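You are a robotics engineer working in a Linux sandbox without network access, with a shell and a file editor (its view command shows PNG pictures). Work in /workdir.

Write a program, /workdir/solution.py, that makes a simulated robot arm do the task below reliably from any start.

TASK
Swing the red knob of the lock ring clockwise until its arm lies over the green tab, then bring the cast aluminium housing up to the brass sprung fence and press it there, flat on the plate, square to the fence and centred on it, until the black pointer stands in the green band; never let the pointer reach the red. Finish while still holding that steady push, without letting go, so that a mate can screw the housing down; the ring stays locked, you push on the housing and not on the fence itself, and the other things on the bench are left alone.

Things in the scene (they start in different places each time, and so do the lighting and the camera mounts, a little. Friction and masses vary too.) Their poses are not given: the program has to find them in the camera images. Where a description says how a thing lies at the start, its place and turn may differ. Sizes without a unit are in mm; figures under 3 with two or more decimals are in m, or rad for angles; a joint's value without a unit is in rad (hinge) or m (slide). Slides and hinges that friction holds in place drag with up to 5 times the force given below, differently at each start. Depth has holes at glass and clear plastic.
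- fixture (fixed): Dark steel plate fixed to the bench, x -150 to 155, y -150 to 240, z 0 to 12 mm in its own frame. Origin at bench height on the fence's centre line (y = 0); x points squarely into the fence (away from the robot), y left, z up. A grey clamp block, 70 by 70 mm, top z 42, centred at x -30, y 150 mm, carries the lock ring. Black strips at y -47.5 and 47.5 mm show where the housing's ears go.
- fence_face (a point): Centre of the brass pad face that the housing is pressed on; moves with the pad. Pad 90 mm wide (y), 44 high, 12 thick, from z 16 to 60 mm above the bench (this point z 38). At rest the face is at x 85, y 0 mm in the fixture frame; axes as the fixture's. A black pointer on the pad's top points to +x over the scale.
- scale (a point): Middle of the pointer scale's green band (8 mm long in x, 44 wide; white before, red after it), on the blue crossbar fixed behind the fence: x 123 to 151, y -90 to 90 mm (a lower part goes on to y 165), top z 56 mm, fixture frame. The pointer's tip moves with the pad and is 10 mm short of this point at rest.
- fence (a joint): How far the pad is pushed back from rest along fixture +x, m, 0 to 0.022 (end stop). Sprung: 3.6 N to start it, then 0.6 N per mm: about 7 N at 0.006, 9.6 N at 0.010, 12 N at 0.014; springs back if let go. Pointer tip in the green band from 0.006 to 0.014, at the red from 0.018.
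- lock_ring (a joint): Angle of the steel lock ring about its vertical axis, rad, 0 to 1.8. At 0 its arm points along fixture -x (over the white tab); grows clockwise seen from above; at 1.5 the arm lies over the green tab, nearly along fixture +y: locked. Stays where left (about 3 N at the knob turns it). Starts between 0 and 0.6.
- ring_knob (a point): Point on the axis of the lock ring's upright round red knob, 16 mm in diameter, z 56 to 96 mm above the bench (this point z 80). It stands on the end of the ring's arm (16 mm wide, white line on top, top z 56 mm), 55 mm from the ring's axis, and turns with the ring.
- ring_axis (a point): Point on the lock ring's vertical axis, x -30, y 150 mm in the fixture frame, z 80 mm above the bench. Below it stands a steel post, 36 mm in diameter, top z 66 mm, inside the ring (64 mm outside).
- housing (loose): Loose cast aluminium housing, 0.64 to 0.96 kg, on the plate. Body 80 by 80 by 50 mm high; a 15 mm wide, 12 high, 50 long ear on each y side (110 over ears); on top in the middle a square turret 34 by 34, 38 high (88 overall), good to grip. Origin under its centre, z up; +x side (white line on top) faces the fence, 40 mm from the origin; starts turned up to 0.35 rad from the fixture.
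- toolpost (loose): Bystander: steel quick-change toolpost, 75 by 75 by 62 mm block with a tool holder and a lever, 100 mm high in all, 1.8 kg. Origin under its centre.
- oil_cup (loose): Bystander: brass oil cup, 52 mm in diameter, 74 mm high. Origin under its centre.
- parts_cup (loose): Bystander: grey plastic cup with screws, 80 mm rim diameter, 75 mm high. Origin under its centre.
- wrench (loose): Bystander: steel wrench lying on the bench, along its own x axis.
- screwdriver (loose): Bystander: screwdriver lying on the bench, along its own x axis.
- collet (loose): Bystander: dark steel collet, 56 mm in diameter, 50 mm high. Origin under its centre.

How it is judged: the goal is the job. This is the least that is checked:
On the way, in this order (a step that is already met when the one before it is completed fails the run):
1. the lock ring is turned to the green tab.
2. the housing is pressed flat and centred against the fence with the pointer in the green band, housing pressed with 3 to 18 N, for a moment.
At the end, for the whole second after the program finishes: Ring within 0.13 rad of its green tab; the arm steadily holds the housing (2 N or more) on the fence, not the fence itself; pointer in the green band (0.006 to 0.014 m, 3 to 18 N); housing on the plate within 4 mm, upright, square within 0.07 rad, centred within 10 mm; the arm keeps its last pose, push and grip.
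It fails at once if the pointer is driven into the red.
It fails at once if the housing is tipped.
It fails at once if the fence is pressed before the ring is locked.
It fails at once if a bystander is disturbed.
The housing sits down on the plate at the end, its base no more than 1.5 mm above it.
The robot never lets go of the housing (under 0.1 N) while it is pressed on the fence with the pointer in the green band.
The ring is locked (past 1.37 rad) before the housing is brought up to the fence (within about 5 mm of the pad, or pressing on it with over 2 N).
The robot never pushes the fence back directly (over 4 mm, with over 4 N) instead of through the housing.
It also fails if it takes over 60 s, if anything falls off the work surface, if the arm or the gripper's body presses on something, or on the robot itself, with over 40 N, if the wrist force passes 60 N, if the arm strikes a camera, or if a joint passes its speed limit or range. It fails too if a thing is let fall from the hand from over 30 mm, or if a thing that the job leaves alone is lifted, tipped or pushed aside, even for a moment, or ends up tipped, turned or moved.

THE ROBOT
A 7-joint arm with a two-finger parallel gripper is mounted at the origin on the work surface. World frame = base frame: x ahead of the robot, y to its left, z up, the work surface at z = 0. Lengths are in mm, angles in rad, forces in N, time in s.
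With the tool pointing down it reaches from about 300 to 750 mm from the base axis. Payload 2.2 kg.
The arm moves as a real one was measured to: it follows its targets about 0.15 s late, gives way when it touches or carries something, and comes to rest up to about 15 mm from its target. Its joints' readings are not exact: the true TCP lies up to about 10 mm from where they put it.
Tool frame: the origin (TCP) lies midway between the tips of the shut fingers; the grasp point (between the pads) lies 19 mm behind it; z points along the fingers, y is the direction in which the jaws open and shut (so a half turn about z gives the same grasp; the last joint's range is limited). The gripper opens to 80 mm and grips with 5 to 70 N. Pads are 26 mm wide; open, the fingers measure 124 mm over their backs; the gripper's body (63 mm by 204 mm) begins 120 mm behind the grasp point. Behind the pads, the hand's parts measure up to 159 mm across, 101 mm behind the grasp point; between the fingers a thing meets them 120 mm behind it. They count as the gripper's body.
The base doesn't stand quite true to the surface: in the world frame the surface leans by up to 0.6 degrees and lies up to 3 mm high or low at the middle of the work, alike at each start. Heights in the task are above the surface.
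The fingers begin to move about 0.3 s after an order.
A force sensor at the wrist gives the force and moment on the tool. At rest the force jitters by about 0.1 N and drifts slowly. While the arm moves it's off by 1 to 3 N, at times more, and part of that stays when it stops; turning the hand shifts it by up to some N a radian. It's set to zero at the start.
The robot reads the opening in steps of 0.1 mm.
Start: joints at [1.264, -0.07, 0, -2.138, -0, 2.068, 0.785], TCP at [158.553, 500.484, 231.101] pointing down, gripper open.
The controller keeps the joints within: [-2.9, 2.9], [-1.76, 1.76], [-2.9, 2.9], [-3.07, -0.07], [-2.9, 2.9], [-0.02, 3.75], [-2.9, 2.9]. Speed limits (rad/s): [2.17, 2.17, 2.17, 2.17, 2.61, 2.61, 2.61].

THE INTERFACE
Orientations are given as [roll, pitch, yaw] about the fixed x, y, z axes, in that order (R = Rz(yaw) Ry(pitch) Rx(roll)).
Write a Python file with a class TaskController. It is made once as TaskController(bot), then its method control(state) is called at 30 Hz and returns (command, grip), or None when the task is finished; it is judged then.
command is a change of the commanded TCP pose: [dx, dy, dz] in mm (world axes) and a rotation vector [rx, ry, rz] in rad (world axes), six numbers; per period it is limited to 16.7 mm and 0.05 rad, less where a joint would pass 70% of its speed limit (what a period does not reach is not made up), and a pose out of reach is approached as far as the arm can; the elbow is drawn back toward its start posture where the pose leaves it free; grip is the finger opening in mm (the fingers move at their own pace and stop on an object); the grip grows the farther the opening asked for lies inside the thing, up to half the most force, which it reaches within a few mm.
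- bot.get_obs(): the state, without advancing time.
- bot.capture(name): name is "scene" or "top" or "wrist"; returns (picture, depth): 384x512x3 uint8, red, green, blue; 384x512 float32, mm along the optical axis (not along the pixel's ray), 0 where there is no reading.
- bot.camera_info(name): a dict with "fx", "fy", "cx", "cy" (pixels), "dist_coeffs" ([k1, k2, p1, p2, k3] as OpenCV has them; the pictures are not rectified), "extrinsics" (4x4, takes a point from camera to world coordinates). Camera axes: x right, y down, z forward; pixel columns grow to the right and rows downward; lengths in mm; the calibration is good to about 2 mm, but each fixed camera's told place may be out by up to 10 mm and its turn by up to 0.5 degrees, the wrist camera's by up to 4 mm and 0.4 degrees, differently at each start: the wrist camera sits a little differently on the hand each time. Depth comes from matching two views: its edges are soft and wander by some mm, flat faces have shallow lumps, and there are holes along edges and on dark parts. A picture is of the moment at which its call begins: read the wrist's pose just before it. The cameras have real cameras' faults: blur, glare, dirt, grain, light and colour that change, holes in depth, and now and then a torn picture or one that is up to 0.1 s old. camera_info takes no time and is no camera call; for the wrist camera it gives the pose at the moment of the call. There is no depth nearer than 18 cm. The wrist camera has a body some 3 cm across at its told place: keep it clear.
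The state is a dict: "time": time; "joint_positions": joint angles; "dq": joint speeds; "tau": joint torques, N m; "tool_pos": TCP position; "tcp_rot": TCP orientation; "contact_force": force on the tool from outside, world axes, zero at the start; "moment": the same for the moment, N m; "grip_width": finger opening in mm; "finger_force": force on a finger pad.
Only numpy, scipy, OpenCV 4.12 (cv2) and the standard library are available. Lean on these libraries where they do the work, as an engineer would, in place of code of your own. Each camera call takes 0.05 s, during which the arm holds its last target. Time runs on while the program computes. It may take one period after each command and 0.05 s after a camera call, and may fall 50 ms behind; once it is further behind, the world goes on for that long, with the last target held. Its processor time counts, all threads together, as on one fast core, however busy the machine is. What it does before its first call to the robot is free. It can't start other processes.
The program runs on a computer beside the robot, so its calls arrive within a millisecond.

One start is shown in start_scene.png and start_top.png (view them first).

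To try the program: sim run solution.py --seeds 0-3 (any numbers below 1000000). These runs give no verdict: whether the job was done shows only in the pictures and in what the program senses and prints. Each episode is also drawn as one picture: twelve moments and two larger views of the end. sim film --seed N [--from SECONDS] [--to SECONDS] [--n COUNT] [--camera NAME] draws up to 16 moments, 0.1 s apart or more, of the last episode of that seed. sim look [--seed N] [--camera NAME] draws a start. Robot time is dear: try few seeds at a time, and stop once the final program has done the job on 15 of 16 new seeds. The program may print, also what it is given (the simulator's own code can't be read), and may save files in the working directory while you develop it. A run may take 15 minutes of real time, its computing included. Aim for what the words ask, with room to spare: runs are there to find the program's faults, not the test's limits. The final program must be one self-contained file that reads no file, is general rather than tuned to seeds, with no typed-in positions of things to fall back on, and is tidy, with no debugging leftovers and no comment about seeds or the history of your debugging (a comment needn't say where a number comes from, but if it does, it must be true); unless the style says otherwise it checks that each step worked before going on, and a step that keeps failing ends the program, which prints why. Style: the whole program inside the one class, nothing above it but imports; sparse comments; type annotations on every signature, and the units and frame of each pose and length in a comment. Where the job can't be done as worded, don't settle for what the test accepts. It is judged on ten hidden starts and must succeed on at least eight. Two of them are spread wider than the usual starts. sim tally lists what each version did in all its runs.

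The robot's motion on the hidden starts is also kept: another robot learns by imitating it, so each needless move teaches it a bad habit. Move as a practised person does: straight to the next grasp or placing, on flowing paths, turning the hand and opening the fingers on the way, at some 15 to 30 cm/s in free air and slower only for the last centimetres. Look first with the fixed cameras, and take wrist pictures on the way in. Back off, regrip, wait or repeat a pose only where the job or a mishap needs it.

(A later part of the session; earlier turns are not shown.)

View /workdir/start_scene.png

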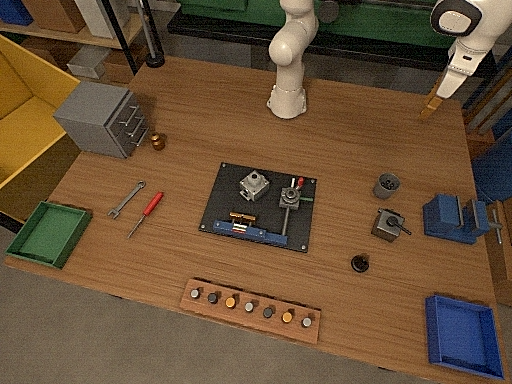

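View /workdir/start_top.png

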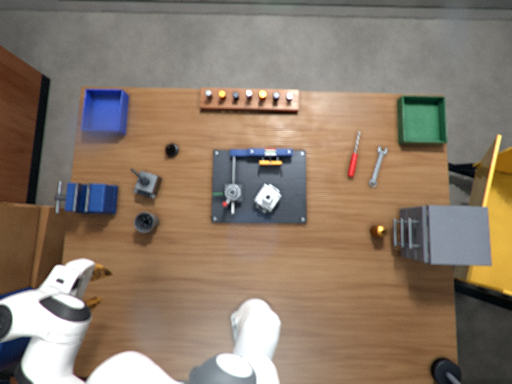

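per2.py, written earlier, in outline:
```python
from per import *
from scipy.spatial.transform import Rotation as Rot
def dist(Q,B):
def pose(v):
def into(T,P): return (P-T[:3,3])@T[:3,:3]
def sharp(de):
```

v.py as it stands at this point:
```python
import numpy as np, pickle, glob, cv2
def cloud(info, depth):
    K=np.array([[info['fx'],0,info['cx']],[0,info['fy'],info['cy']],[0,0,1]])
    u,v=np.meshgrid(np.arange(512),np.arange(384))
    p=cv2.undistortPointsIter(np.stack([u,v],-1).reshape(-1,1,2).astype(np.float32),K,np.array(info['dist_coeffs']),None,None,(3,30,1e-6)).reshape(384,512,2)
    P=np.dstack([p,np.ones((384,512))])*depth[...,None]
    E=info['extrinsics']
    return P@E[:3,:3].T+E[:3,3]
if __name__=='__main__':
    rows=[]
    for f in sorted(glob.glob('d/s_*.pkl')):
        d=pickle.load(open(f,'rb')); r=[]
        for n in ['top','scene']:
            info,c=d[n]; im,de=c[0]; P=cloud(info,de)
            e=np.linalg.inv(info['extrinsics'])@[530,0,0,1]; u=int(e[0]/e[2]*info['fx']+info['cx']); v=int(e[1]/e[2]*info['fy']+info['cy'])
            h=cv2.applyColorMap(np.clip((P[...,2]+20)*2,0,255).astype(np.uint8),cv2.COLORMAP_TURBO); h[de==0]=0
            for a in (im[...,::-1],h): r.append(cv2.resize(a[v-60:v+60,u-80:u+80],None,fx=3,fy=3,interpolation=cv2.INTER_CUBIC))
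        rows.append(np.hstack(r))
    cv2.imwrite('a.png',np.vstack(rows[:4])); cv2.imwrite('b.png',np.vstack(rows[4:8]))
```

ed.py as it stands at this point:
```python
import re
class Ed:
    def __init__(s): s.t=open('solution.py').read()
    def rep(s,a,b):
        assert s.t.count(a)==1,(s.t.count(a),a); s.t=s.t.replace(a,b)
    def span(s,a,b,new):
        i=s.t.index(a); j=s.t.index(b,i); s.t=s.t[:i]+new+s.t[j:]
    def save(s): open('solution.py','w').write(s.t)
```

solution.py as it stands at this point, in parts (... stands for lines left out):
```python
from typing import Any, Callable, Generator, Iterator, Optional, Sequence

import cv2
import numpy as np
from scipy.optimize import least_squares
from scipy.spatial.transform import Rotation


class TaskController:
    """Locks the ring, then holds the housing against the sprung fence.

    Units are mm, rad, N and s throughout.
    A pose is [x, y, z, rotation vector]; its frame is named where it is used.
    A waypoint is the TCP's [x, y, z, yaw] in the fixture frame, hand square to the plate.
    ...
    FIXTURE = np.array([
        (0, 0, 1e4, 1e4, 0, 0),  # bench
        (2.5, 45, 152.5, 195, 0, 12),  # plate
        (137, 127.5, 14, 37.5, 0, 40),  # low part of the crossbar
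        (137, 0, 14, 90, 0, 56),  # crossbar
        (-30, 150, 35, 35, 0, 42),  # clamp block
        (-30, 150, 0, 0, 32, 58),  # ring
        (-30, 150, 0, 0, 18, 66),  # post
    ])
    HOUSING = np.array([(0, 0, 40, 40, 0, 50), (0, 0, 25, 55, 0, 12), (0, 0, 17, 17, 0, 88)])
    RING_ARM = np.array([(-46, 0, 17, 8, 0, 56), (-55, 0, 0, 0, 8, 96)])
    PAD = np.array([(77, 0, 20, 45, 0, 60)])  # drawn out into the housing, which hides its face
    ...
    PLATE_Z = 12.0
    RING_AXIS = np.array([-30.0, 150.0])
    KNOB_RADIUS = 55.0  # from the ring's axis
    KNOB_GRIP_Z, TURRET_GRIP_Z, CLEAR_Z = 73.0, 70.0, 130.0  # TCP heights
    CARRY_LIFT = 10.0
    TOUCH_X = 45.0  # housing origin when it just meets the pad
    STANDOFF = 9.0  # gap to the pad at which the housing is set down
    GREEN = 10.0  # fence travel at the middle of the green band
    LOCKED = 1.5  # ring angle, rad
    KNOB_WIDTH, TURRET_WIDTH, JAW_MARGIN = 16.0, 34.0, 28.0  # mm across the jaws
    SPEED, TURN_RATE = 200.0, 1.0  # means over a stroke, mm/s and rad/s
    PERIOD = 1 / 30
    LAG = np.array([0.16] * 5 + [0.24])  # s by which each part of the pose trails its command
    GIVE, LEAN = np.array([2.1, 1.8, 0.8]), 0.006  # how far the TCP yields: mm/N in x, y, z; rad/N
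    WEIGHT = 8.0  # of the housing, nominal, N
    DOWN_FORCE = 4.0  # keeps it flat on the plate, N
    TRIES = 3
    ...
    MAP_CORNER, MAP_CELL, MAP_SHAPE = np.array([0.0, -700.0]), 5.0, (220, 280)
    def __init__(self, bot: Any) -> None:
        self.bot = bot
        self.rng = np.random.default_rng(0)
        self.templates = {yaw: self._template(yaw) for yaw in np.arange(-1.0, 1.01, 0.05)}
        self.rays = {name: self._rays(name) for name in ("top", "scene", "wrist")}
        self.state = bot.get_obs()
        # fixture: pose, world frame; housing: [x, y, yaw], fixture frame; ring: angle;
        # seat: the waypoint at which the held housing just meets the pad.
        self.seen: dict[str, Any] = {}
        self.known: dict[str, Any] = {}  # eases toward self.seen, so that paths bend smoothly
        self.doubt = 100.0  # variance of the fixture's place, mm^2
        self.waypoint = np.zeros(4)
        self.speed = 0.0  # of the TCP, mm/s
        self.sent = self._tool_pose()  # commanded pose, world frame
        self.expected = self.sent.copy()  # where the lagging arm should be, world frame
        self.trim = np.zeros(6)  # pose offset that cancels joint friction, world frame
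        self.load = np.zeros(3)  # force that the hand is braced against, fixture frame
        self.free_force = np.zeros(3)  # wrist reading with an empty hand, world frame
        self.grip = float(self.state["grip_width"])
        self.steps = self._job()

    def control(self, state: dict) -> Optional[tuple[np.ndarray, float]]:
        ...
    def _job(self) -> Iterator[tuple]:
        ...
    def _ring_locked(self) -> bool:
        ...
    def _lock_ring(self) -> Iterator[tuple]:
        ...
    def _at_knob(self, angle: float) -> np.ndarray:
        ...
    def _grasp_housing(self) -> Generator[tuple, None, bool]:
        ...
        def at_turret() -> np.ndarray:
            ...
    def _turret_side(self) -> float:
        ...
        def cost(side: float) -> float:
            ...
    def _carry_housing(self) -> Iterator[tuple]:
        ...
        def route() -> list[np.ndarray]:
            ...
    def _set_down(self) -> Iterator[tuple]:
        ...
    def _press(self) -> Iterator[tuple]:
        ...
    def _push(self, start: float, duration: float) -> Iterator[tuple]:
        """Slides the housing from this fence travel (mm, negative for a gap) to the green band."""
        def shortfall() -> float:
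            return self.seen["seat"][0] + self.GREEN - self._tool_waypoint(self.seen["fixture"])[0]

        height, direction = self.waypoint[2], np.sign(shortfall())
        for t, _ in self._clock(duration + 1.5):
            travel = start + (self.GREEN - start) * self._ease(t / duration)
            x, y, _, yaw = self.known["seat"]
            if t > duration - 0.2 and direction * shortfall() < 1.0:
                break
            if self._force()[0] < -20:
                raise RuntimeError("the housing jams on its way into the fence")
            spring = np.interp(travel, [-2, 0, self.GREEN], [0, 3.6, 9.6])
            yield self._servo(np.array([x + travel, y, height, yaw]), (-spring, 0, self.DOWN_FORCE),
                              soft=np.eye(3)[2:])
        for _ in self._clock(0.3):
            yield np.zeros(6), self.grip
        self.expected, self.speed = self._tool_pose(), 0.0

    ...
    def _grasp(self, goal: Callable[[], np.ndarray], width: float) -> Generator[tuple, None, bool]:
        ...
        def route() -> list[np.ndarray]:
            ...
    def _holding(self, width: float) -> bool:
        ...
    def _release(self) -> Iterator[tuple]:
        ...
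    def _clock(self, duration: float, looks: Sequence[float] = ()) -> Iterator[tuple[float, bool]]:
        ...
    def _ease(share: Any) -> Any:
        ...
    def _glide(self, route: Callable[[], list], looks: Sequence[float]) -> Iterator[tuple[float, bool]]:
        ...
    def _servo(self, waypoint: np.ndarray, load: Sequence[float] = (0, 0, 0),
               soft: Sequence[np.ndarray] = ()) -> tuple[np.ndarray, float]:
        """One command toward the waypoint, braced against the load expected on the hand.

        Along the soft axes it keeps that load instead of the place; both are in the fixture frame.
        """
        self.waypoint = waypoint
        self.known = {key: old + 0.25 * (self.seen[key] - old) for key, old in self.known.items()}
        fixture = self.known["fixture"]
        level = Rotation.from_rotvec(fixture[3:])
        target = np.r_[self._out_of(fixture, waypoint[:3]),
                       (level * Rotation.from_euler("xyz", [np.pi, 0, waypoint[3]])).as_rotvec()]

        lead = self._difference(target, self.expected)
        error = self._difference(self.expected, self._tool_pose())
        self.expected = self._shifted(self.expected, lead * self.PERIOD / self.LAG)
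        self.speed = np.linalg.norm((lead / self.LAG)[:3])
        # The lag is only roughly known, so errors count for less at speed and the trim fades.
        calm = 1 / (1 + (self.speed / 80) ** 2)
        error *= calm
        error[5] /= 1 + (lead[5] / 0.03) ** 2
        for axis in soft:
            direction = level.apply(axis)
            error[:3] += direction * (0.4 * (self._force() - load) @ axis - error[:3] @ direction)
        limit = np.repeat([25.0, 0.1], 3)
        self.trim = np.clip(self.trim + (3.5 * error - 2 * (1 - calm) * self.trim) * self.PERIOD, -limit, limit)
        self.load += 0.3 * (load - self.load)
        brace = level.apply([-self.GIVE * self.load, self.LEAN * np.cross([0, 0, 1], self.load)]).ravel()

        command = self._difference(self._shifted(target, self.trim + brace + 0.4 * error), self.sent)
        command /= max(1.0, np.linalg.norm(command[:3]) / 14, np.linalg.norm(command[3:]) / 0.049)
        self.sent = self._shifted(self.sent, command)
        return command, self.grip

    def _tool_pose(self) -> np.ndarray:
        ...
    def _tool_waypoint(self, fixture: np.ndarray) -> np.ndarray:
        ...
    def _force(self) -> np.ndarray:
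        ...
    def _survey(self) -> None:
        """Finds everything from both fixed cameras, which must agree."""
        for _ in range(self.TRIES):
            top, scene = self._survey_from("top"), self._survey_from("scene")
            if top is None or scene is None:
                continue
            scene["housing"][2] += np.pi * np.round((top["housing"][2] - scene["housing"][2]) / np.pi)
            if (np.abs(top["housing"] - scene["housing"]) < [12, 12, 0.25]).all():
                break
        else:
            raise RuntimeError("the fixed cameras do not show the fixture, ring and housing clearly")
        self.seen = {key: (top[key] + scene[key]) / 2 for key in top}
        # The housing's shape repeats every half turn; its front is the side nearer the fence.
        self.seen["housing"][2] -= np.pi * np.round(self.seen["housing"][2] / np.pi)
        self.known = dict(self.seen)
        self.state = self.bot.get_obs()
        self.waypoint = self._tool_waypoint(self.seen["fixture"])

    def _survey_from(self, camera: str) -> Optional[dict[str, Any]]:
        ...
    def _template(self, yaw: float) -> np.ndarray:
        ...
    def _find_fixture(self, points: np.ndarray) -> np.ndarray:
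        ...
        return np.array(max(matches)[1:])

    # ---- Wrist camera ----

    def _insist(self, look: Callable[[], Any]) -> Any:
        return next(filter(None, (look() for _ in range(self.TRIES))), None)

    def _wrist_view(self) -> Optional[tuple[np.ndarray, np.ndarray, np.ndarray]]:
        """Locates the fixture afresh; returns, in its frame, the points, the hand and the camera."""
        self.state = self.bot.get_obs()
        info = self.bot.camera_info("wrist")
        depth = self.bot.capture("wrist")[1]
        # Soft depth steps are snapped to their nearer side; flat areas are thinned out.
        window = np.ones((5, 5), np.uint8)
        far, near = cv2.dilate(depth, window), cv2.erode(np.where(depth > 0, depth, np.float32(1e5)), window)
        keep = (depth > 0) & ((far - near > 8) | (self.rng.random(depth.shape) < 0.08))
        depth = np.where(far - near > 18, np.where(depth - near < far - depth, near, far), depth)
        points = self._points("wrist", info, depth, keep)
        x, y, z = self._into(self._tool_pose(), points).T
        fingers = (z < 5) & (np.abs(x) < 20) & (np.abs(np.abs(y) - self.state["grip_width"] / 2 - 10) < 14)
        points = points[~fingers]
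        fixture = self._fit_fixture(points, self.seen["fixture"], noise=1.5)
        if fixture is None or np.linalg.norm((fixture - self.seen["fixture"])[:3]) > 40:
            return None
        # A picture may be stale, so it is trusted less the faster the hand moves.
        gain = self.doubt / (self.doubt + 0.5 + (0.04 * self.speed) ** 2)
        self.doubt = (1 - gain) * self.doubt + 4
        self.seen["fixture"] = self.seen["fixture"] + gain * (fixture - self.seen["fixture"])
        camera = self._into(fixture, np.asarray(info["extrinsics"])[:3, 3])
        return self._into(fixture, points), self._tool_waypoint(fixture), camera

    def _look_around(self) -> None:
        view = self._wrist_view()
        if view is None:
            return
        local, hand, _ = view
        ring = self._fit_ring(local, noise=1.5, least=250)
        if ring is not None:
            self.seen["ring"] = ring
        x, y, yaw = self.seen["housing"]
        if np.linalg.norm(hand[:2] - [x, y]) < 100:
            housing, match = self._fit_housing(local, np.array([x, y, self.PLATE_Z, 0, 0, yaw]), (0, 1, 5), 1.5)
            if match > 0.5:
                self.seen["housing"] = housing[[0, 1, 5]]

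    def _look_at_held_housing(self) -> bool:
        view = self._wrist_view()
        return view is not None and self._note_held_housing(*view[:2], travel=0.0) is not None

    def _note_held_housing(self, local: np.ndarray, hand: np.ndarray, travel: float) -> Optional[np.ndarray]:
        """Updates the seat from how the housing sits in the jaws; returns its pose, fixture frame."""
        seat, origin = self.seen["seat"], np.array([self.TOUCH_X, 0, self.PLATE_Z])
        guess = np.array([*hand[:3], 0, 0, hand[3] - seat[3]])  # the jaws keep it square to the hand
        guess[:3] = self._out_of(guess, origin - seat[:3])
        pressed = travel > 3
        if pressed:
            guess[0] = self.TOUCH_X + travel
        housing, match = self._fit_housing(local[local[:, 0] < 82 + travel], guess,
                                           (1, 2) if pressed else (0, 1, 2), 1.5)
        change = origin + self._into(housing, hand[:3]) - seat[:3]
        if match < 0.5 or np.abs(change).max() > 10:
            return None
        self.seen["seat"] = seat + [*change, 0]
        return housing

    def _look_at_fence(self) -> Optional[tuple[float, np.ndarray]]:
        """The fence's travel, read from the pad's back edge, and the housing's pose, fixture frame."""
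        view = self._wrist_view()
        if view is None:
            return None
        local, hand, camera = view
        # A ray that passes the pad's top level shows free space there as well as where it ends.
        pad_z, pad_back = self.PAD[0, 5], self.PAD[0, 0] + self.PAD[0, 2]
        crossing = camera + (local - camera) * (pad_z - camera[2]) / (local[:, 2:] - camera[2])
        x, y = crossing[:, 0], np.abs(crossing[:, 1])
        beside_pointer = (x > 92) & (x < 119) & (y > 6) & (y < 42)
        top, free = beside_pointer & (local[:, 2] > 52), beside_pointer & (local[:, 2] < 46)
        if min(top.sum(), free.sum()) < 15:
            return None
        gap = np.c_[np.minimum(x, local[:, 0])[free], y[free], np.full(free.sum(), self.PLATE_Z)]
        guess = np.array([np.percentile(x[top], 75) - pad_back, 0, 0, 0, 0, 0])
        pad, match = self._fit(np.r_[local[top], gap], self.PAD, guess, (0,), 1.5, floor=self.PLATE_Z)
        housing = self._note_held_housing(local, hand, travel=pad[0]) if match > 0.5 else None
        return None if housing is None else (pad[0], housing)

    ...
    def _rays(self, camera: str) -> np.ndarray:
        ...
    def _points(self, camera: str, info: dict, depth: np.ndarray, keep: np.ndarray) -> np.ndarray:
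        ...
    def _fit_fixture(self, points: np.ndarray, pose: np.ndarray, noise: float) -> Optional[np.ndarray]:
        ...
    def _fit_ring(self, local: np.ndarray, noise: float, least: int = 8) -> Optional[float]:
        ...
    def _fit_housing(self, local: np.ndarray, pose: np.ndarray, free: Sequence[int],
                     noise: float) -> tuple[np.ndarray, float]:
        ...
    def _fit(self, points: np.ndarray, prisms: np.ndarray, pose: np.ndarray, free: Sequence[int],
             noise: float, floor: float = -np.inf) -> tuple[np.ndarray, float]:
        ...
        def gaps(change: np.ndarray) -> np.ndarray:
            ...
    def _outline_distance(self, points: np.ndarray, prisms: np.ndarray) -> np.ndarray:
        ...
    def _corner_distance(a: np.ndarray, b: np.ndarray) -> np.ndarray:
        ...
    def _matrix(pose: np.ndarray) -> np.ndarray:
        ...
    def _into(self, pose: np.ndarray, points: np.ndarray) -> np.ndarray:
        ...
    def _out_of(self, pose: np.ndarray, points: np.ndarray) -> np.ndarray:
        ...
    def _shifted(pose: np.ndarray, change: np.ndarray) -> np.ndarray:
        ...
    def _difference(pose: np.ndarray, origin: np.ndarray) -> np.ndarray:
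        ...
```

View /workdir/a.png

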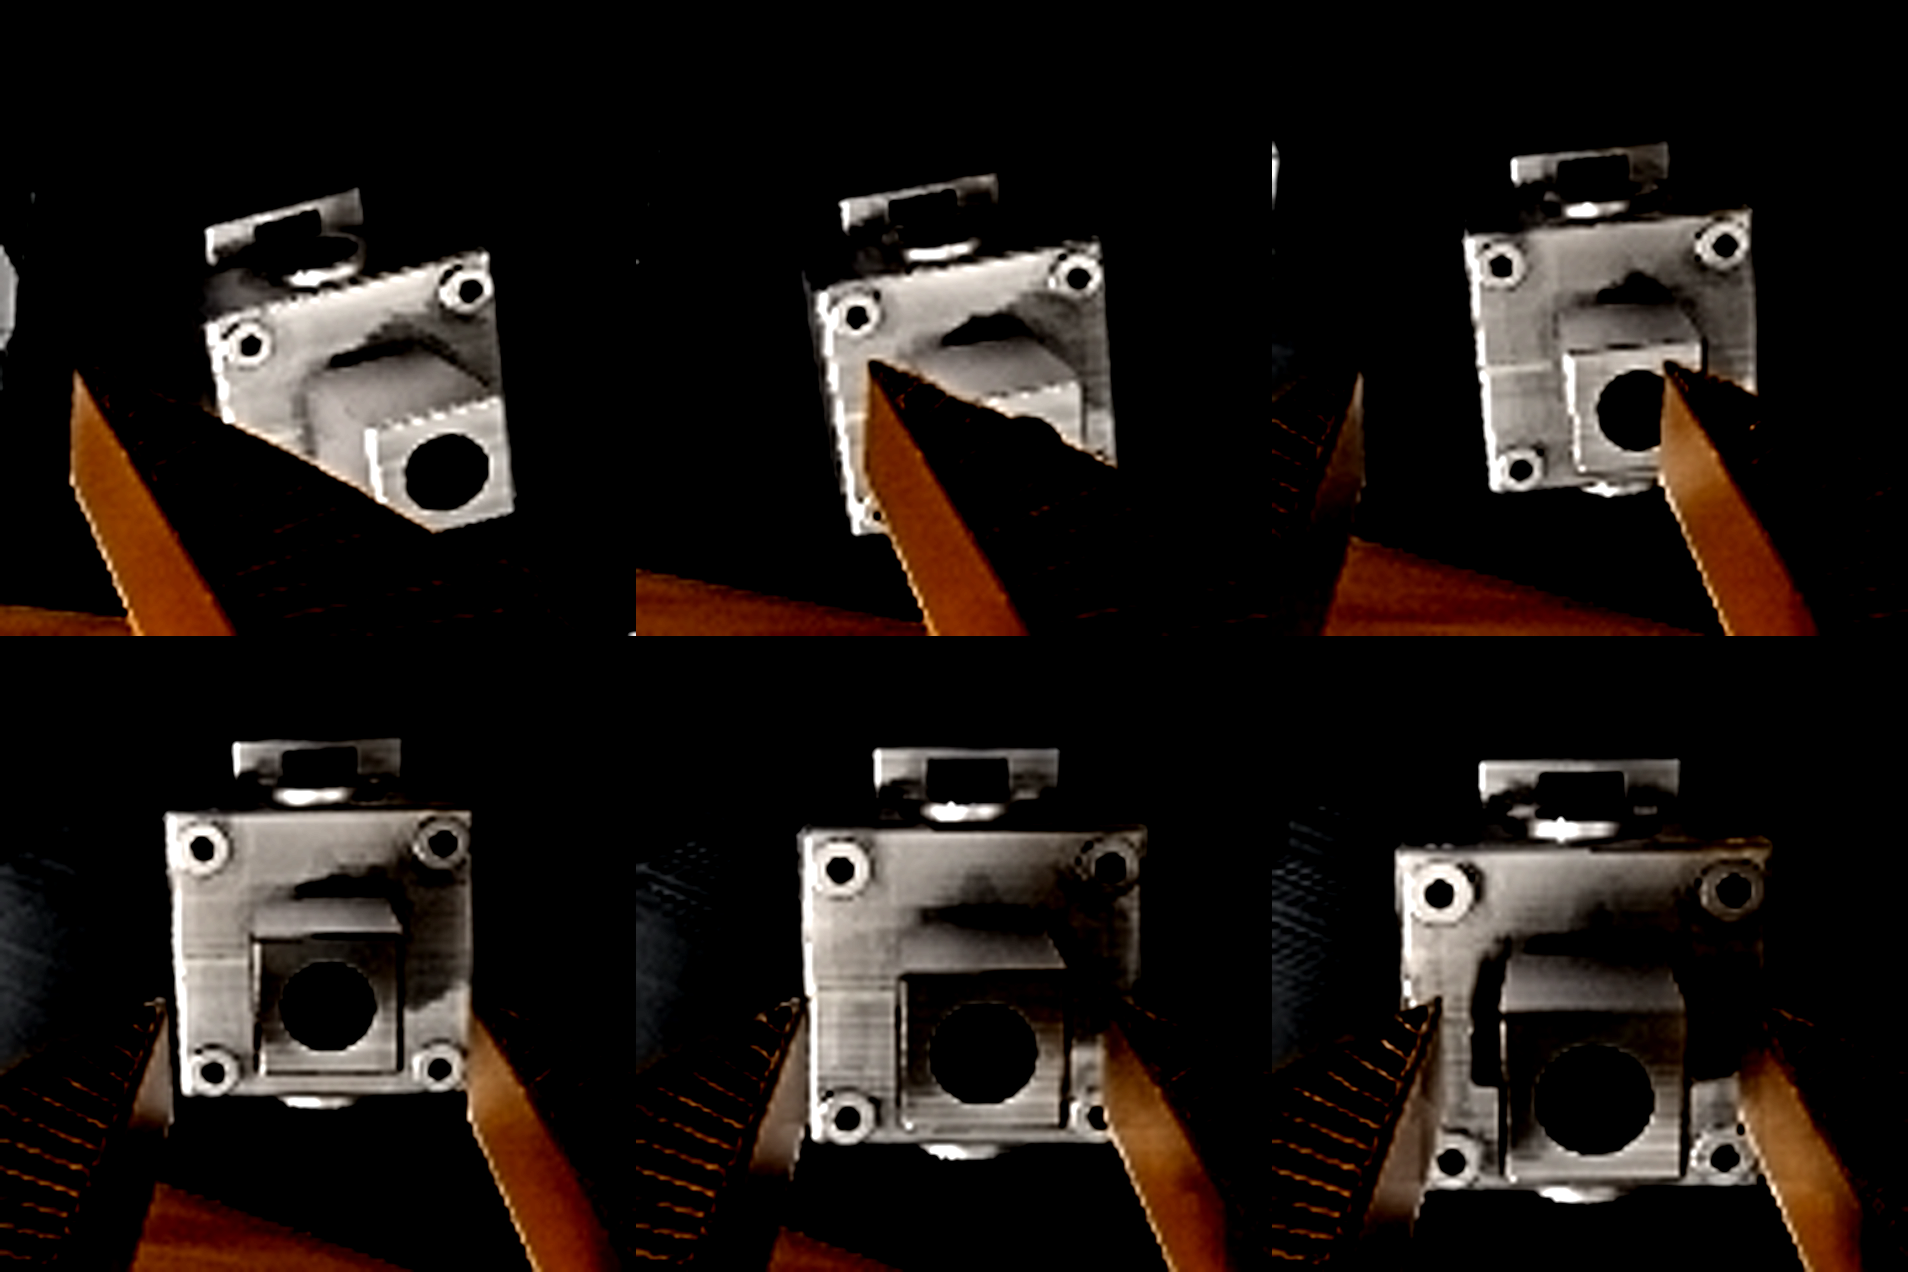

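```bash
cd /workdir; cat > line.py <<'E'
import pickle,glob,os,numpy as np,cv2
from per2 import proj,pose,into
from v import cloud
np.set_printoptions(precision=2,suppress=True,linewidth=220)
g=np.mgrid[44.75:-45:-.5,44.75:-45:-.5].reshape(2,-1).T
def views(f):
    log,fits,sh=pickle.load(open(f,'rb')); out=[]
    for k in range(len(sh)):
        F=[x[3] for x in fits if x[1]=='fix' and x[5]==k]; H=[x for x in fits if x[1]=='hou' and x[5]==k]
        if not H: continue
        h=max(H,key=lambda x:x[4])[3].copy()
        if k<2: h[5]-=np.pi*round(h[5]/np.pi)
        out.append((k,sh[k],pose(F[0])@pose(h)))
    return out
def ortho(s,T):
    uv=proj(s[1],np.c_[g,np.full(len(g),50.)]@T[:3,:3].T+T[:3,3]).reshape(180,180,2).astype(np.float32)
    Z=into(T,cloud(s[1],s[3]).reshape(-1,3))[:,2].reshape(384,512).astype(np.float32)-50; Z[s[3]==0]=np.nan
    return cv2.remap(s[2][...,::-1].copy(),uv,None,cv2.INTER_CUBIC),cv2.remap(Z,uv,None,cv2.INTER_NEAREST)
col=lambda z,k:cv2.applyColorMap(np.clip(np.nan_to_num(128+z*k),0,255).astype(np.uint8),cv2.COLORMAP_TURBO)
if __name__=='__main__':
    rows=[];A=[];B=[]
    for f in sorted(glob.glob('d/r_*'),key=os.path.getmtime)[-12:]:
        V=views(f); O=[ortho(s,T) for k,s,T in V]; print(f,[v[0] for v in V])
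        Z=[np.where(abs(o[1])<5,o[1]-np.nanmedian(o[1][abs(o[1])<3]),np.nan) for o in O]
        if '566' not in f: A+=Z[2:5]; B+=Z[5:]
        rows.append(np.hstack([o[0] for o in O[1:6]]+[col(z,70) for z in Z[3:6]]+[col(np.nanmean(Z[2:5],0),70),col(np.nanmean(Z[5:],0),70)]))
    cv2.imwrite('a.png',np.vstack(rows))
    A=np.nanmean(A,0);B=np.nanmean(B,0)
    cv2.imwrite('b.png',cv2.resize(np.hstack([col(A,120),col(B,120)]),None,fx=4,fy=4))
    print(A[18:45,70:110].mean(0),B[18:45,70:110].mean(0))
E
python3 -W ignore line.py
```

View /workdir/a.png

View /workdir/b.png

```text
d/r_530_-88.pkl [0, 1, 7, 8, 9, 10, 11, 12, 13]
d/r_578_-17.pkl [0, 1, 7, 8, 9, 10, 11, 12, 13]
d/r_572_11.pkl [0, 1, 7, 8, 9, 10, 11, 12, 13]
d/r_566_-51.pkl [0, 1, 7, 8, 9, 10, 11, 12, 13, 14, 15]
d/r_539_31.pkl [0, 1, 7, 8, 9, 10, 11, 12, 13]
d/r_600_-61.pkl [0, 1, 7, 8, 9, 10, 11, 12, 13]
d/r_541_-18.pkl [0, 1, 7, 8, 9, 10, 11, 12, 13]
d/r_537_131.pkl [0, 1, 7, 8, 9, 10, 11, 12, 13]
d/r_545_54.pkl [0, 1, 7, 8, 9, 10, 11, 12, 13]
d/r_541_68.pkl [0, 1, 7, 8, 9, 10, 11, 12, 13]
d/r_593_-34.pkl [0, 1, 7, 8, 9, 10, 11, 12, 13]
d/r_606_-98.pkl [0, 1, 7, 8, 9, 10, 11, 12, 13]
[-0.13 -0.06 -0.07 -0.04 -0.03 -0.04 -0.07 -0.09 -0.09 -0.07 -0.04 -0.01 -0.05 -0.06 -0.04  0.    0.08  0.21  0.27  0.29  0.35  0.28  0.19  0.1   0.09  0.03 -0.03  0.01  0.03  0.   -0.07 -0.06 -0.08 -0.07 -0.11 -0.11
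  0.02 -0.01 -0.1  -0.04] [0.08 0.16 0.13 0.13 0.11 0.09 0.12 0.07 0.01 0.06 0.08 0.07 0.1  0.09 0.08 0.14 0.3  0.38 0.45 0.48 0.5  0.43 0.31 0.26 0.13 0.12 0.14 0.13 0.14 0.13 0.1  0.12 0.13 0.14 0.15 0.16 0.16 0.15 0.13 0.17]
```

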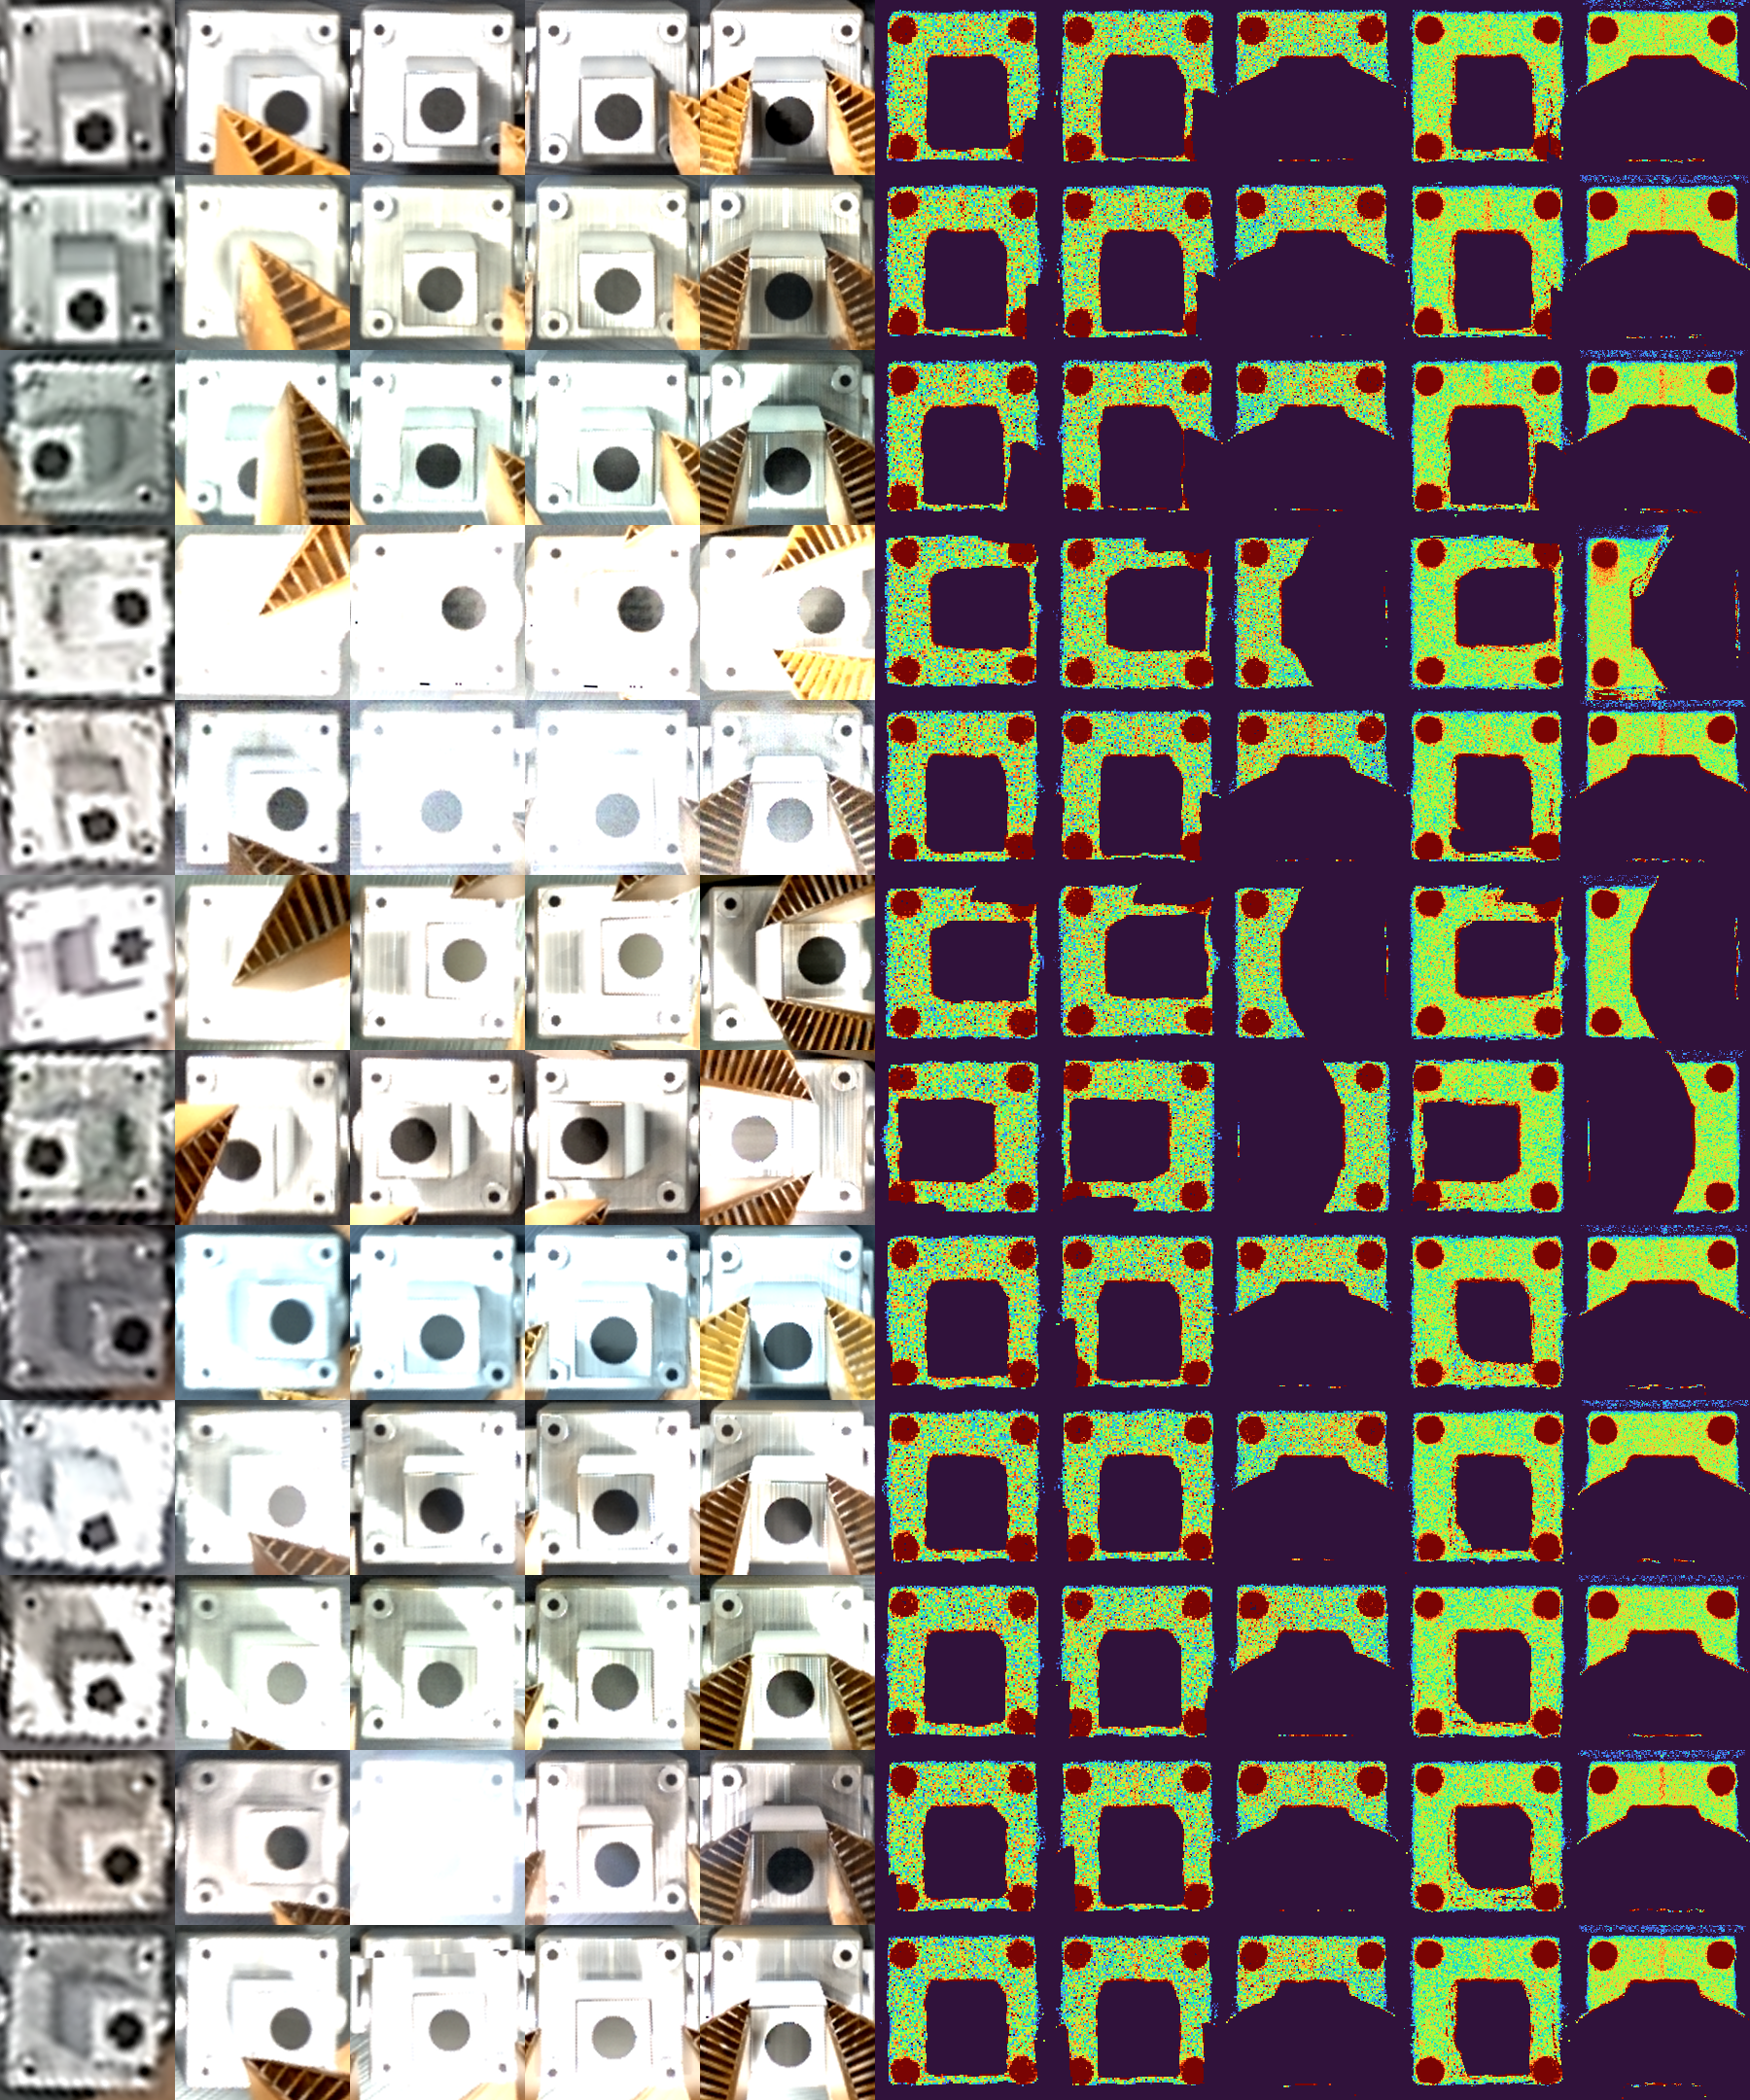

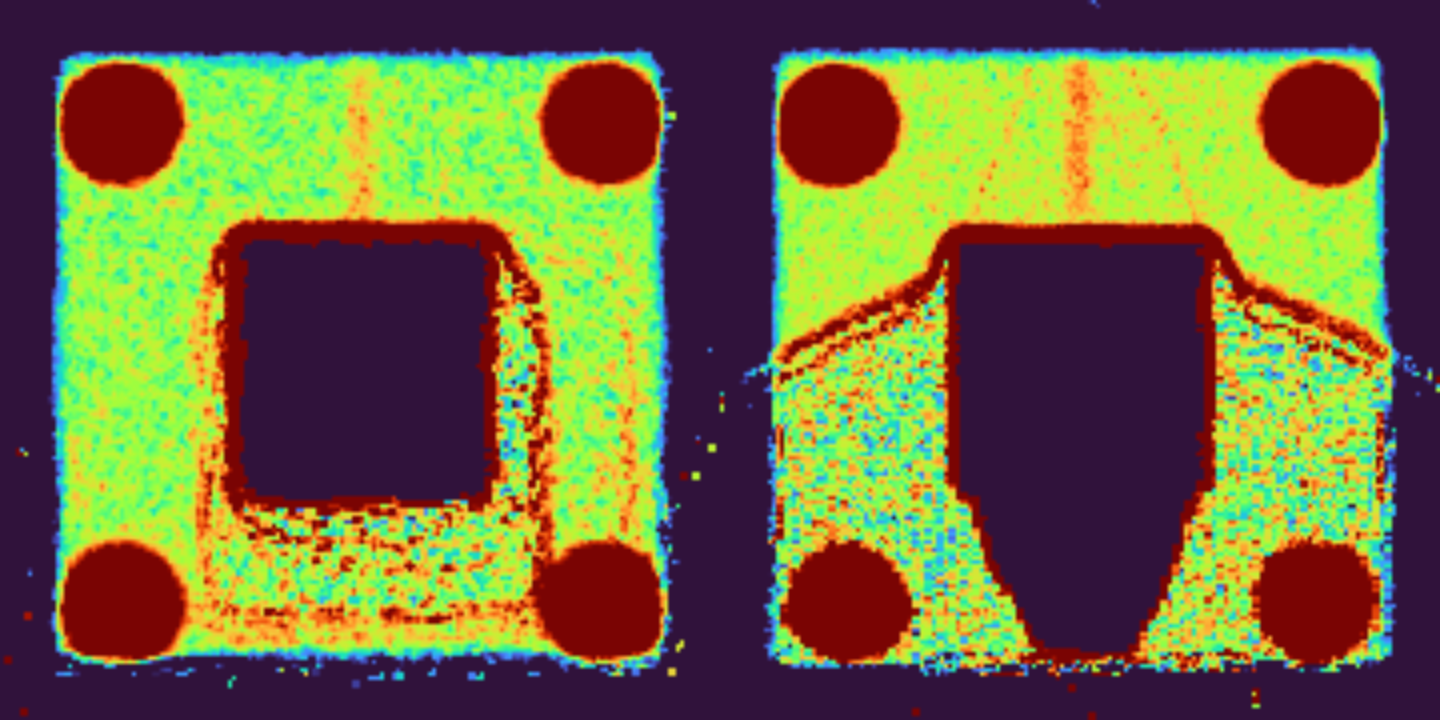

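```bash
cd /workdir; python3 - <<'E'
from ed import Ed
e=Ed()
e.rep("from typing import","from types import SimpleNamespace\nfrom typing import")
e.rep("from scipy.spatial.transform import Rotation\n","from scipy.spatial.transform import Rotation\nfrom scipy.special import logsumexp\n")
e.span('    def _wrist_view','        self.state = self.bot.get_obs()\n        info','''    def _wrist_view(self) -> Optional[SimpleNamespace]:
        """Locates the fixture afresh and returns what the picture shows, all in the fixture frame.

        points: a sample rich in edges; flats: all points away from edges;
        hand: the TCP's waypoint; camera: the camera's place.
        """
''')
e.span("        # Soft depth steps","    def _note_held_housing",'''        window = np.ones((5, 5), np.uint8)
        far, near = cv2.dilate(depth, window), cv2.erode(np.where(depth > 0, depth, np.float32(1e5)), window)
        edge = far - near > 8
        sharp = np.where(far - near > 18, np.where(depth - near < far - depth, near, far), depth)
        points = self._points("wrist", info, sharp, (depth > 0) & (edge | self.sample))
        x, y, z = self._into(self._tool_pose(), points).T
        fingers = (z < 5) & (np.abs(x) < 20) & (np.abs(np.abs(y) - self.state["grip_width"] / 2 - 10) < 14)
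        points = points[~fingers]
        fixture = self._fit_fixture(points, self.seen["fixture"], noise=1.5)
        if fixture is None or np.linalg.norm((fixture - self.seen["fixture"])[:3]) > 50:
            return None
        self._note_fixture(fixture)
        return SimpleNamespace(
            points=self._into(fixture, points),
            flats=self._into(fixture, self._points("wrist", info, depth, (depth > 0) & ~edge)),
            hand=self._tool_waypoint(fixture),
            camera=self._into(fixture, np.asarray(info["extrinsics"])[:3, 3]))

    def _note_fixture(self, fixture: np.ndarray) -> None:
        """Blends in a sighting (world frame); it may be stale, so it counts less while the hand moves."""
        old, tool = self.seen["fixture"], self.state["tool_pos"]
        gain = self.doubt / (self.doubt + 0.5 + (0.04 * np.linalg.norm(self.velocity[:3])) ** 2)
        self.doubt = (1 - gain) * self.doubt + 6
        new = old + gain * (fixture - old) / [1, 1, 1, 1, 1, 1 + (self.velocity[5] / 0.15) ** 2]
        hand = (1 - gain) * self._into(old, tool) + gain * self._into(fixture, tool)
        new[:3] += tool - self._out_of(new, hand)
        self.seen["fixture"] = new

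    def _look_around(self) -> None:
        view = self._wrist_view()
        if view is None:
            return
        if np.linalg.norm(view.hand[:2] - self.RING_AXIS) < 100:
            ring = self._fit_ring(view.points, noise=1.5, least=250)
            if ring is not None:
                self.seen["ring"] = ring
        x, y, yaw = self.seen["housing"]
        if np.linalg.norm(view.hand[:2] - [x, y]) < 100:
            guess = np.array([x, y, self.PLATE_Z, 0, 0, yaw])
            housing, match = self._fit_housing(view.points, guess, (0, 1, 5), 1.5)
            if match > 0.5:
                self.seen["housing"] = housing[[0, 1, 5]]
                own = self._into(housing, view.flats[np.abs(view.flats[:, 2] - 62) < 4])
                self.front_odds += self._line_odds(own) - self._line_odds(own * [-1, -1, 1])

    @staticmethod
    def _line_odds(points: np.ndarray) -> float:
        """Log odds that these points on the body's top (housing frame) show the white line at +x.

        Glare mostly hides the line's colour, but it stands about 0.4 mm proud.
        """
        x, y, z = points[(np.abs(points[:, 0] - 28.5) < 8.5) & (np.abs(points[:, 1]) < 12)].T
        if min((y < -3).sum(), (np.abs(y) < 1.5).sum(), (y > 3).sum()) < 12:
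            return 0.0
        shifts = np.linspace(-2, 2, 9)
        weights = np.exp(-0.5 * shifts ** 2)
        columns = np.c_[z, 0.4 * np.exp(-0.5 * ((y[:, None] - shifts) / 1.3) ** 2)]
        lumps = np.c_[np.ones_like(x), x, y, x * x, x * y, y * y]
        columns -= lumps @ np.linalg.lstsq(lumps, columns, rcond=None)[0]
        relief, ridges = columns[:, 0], columns[:, 1:]
        odds = (relief @ ridges - 0.5 * (ridges ** 2).sum(axis=0)) / max(relief.var(), 0.1)
        return float(logsumexp(odds, b=weights / weights.sum()))

    def _look_at_held_housing(self) -> bool:
        view = self._wrist_view()
        return view is not None and self._note_held_housing(view, travel=0.0) is not None

''')
e.rep("def _note_held_housing(self, local: np.ndarray, hand: np.ndarray, travel","def _note_held_housing(self, view: SimpleNamespace, travel")
e.rep('''        seat, origin = self.seen["seat"]''','''        local, hand = view.points, view.hand
        seat, origin = self.seen["seat"]''')
e.rep("local, hand, camera = view","local, camera = view.points, view.camera")
e.rep("self._note_held_housing(local, hand, travel","self._note_held_housing(view, travel")
e.rep("self.rng = np.random.default_rng(0)","self.sample = np.random.default_rng(0).random((384, 512)) < 0.08")
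e.rep("        self.speed = 0.0  # of the TCP, mm/s\n","        self.velocity = np.zeros(6)  # of the TCP, mm/s and rad/s, world frame\n")
e.rep("        self.waypoint = np.zeros(4)\n","        self.front_odds = 0.0  # log odds that the housing's yaw is right, not half a turn out\n        self.waypoint = np.zeros(4)\n")
e.rep("self.speed = np.linalg.norm((lead / self.LAG)[:3])","self.velocity = lead / self.LAG")
e.rep("(self.speed / 80)","(np.linalg.norm(self.velocity[:3]) / 80)")
e.rep("self.expected, self.speed = self._tool_pose(), 0.0","self.expected, self.velocity = self._tool_pose(), np.zeros(6)")
e.save()
E
cat > rl.py <<'E'
import pickle,sys,numpy as np,glob,os,time
from solution import TaskController as T
class B:
    def get_obs(s): return s.s[4]
    def camera_info(s,n): return s.s[1]
    def capture(s,n): return s.s[2],s.s[3]
t=None
for f in sorted(glob.glob('d/r_*'),key=os.path.getmtime)[-int(sys.argv[1]):]:
    log,fits,sh=pickle.load(open(f,'rb'))
    if t is None: b=B(); b.s=sh[-1]; t=T(b)
    H=[x[3] for x in fits if x[1]=='hou' and x[5]>1][0]; o=[]
    for k in range(5,10):
        b.s=sh[k]; t.seen={'fixture':[x[3] for x in fits if x[1]=='fix' and x[5]==k][0]}; t0=time.time()
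        v=t._wrist_view(); h,m=t._fit_housing(v.points,H,(0,1,5),1.5); own=t._into(h,v.flats[abs(v.flats[:,2]-62)<4])
        o.append('%5.1f/%5.1f(%.1f)'%(t._line_odds(own),t._line_odds(own*[-1,-1,1]),np.linalg.norm(h[:2]-H[:2])))
    print('%-18s %5.2f'%(f,H[5]),*o,'%.3f'%(time.time()-t0))
E
OMP_NUM_THREADS=1 python3 rl.py 12
```

```text
d/r_530_-88.pkl     0.14   1.8/  0.0(0.3)  -1.6/  0.0(0.3)   1.3/  0.0(0.1)   6.9/  0.0(0.1)   8.0/  0.0(0.4) 0.078
d/r_578_-17.pkl     0.44   3.9/  0.0(0.3)   3.9/  0.0(0.1)  12.3/  0.0(0.1)  13.3/  0.0(0.3)  12.7/  0.0(0.4) 0.067
d/r_572_11.pkl      1.00   8.6/  0.0(0.9)   6.6/  0.0(1.7)  13.2/  0.0(0.7)   9.0/  0.0(0.3)  16.3/  0.0(0.1) 0.050
d/r_566_-51.pkl    -1.17   0.0/  4.3(0.6)   0.0/  1.8(1.0)  -1.6/  2.5(0.5)  -5.6/  6.4(1.0)  -5.1/  5.9(0.5) 0.056
d/r_539_31.pkl      0.00  -0.3/ -4.4(0.7)   1.0/ -0.6(0.6)   5.9/  0.0(0.1)   7.4/  0.0(0.2)   7.9/  0.0(0.3) 0.053
d/r_600_-61.pkl    -1.27   0.0/ -6.6(0.2)   0.0/ -2.6(0.5)   0.0/ -7.0(0.5)   5.9/ -4.5(0.7)   0.6/  0.6(1.0) 0.049
d/r_541_-18.pkl     1.51   1.5/  0.0(0.5)   2.2/  0.0(0.5)  -2.3/  0.0(0.1)  -4.7/ -3.5(0.1)   6.3/ -2.5(0.2) 0.046
d/r_537_131.pkl    -0.88   0.0/ -5.6(0.8)   0.0/ -2.0(0.3)   6.0/ -2.8(0.1)   4.7/  0.0(0.4)   4.7/  0.0(0.5) 0.053
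d/r_545_54.pkl     -0.36  -4.3/ -0.3(0.5)  -3.1/  3.0(1.1)  -0.2/  0.0(0.1)  -2.4/  0.0(0.3)  -5.5/  0.0(0.3) 0.051
d/r_541_68.pkl     -0.02   0.0/ -1.4(0.3)   0.8/  1.6(0.6)  -4.3/  0.0(0.3)  -3.8/  0.0(0.2)  -6.4/  0.0(0.6) 0.060
d/r_593_-34.pkl    -0.66   0.0/  0.1(0.1)   2.4/ -4.9(0.6)   8.5/  0.0(0.2)   6.6/  0.0(0.6)  10.4/  0.0(0.6) 0.056
d/r_606_-98.pkl    -0.62   1.3/  0.0(0.8)   0.3/  0.0(0.3)   6.7/  0.0(0.1)   9.4/  0.0(0.4)   8.9/  0.0(0.4) 0.063
```

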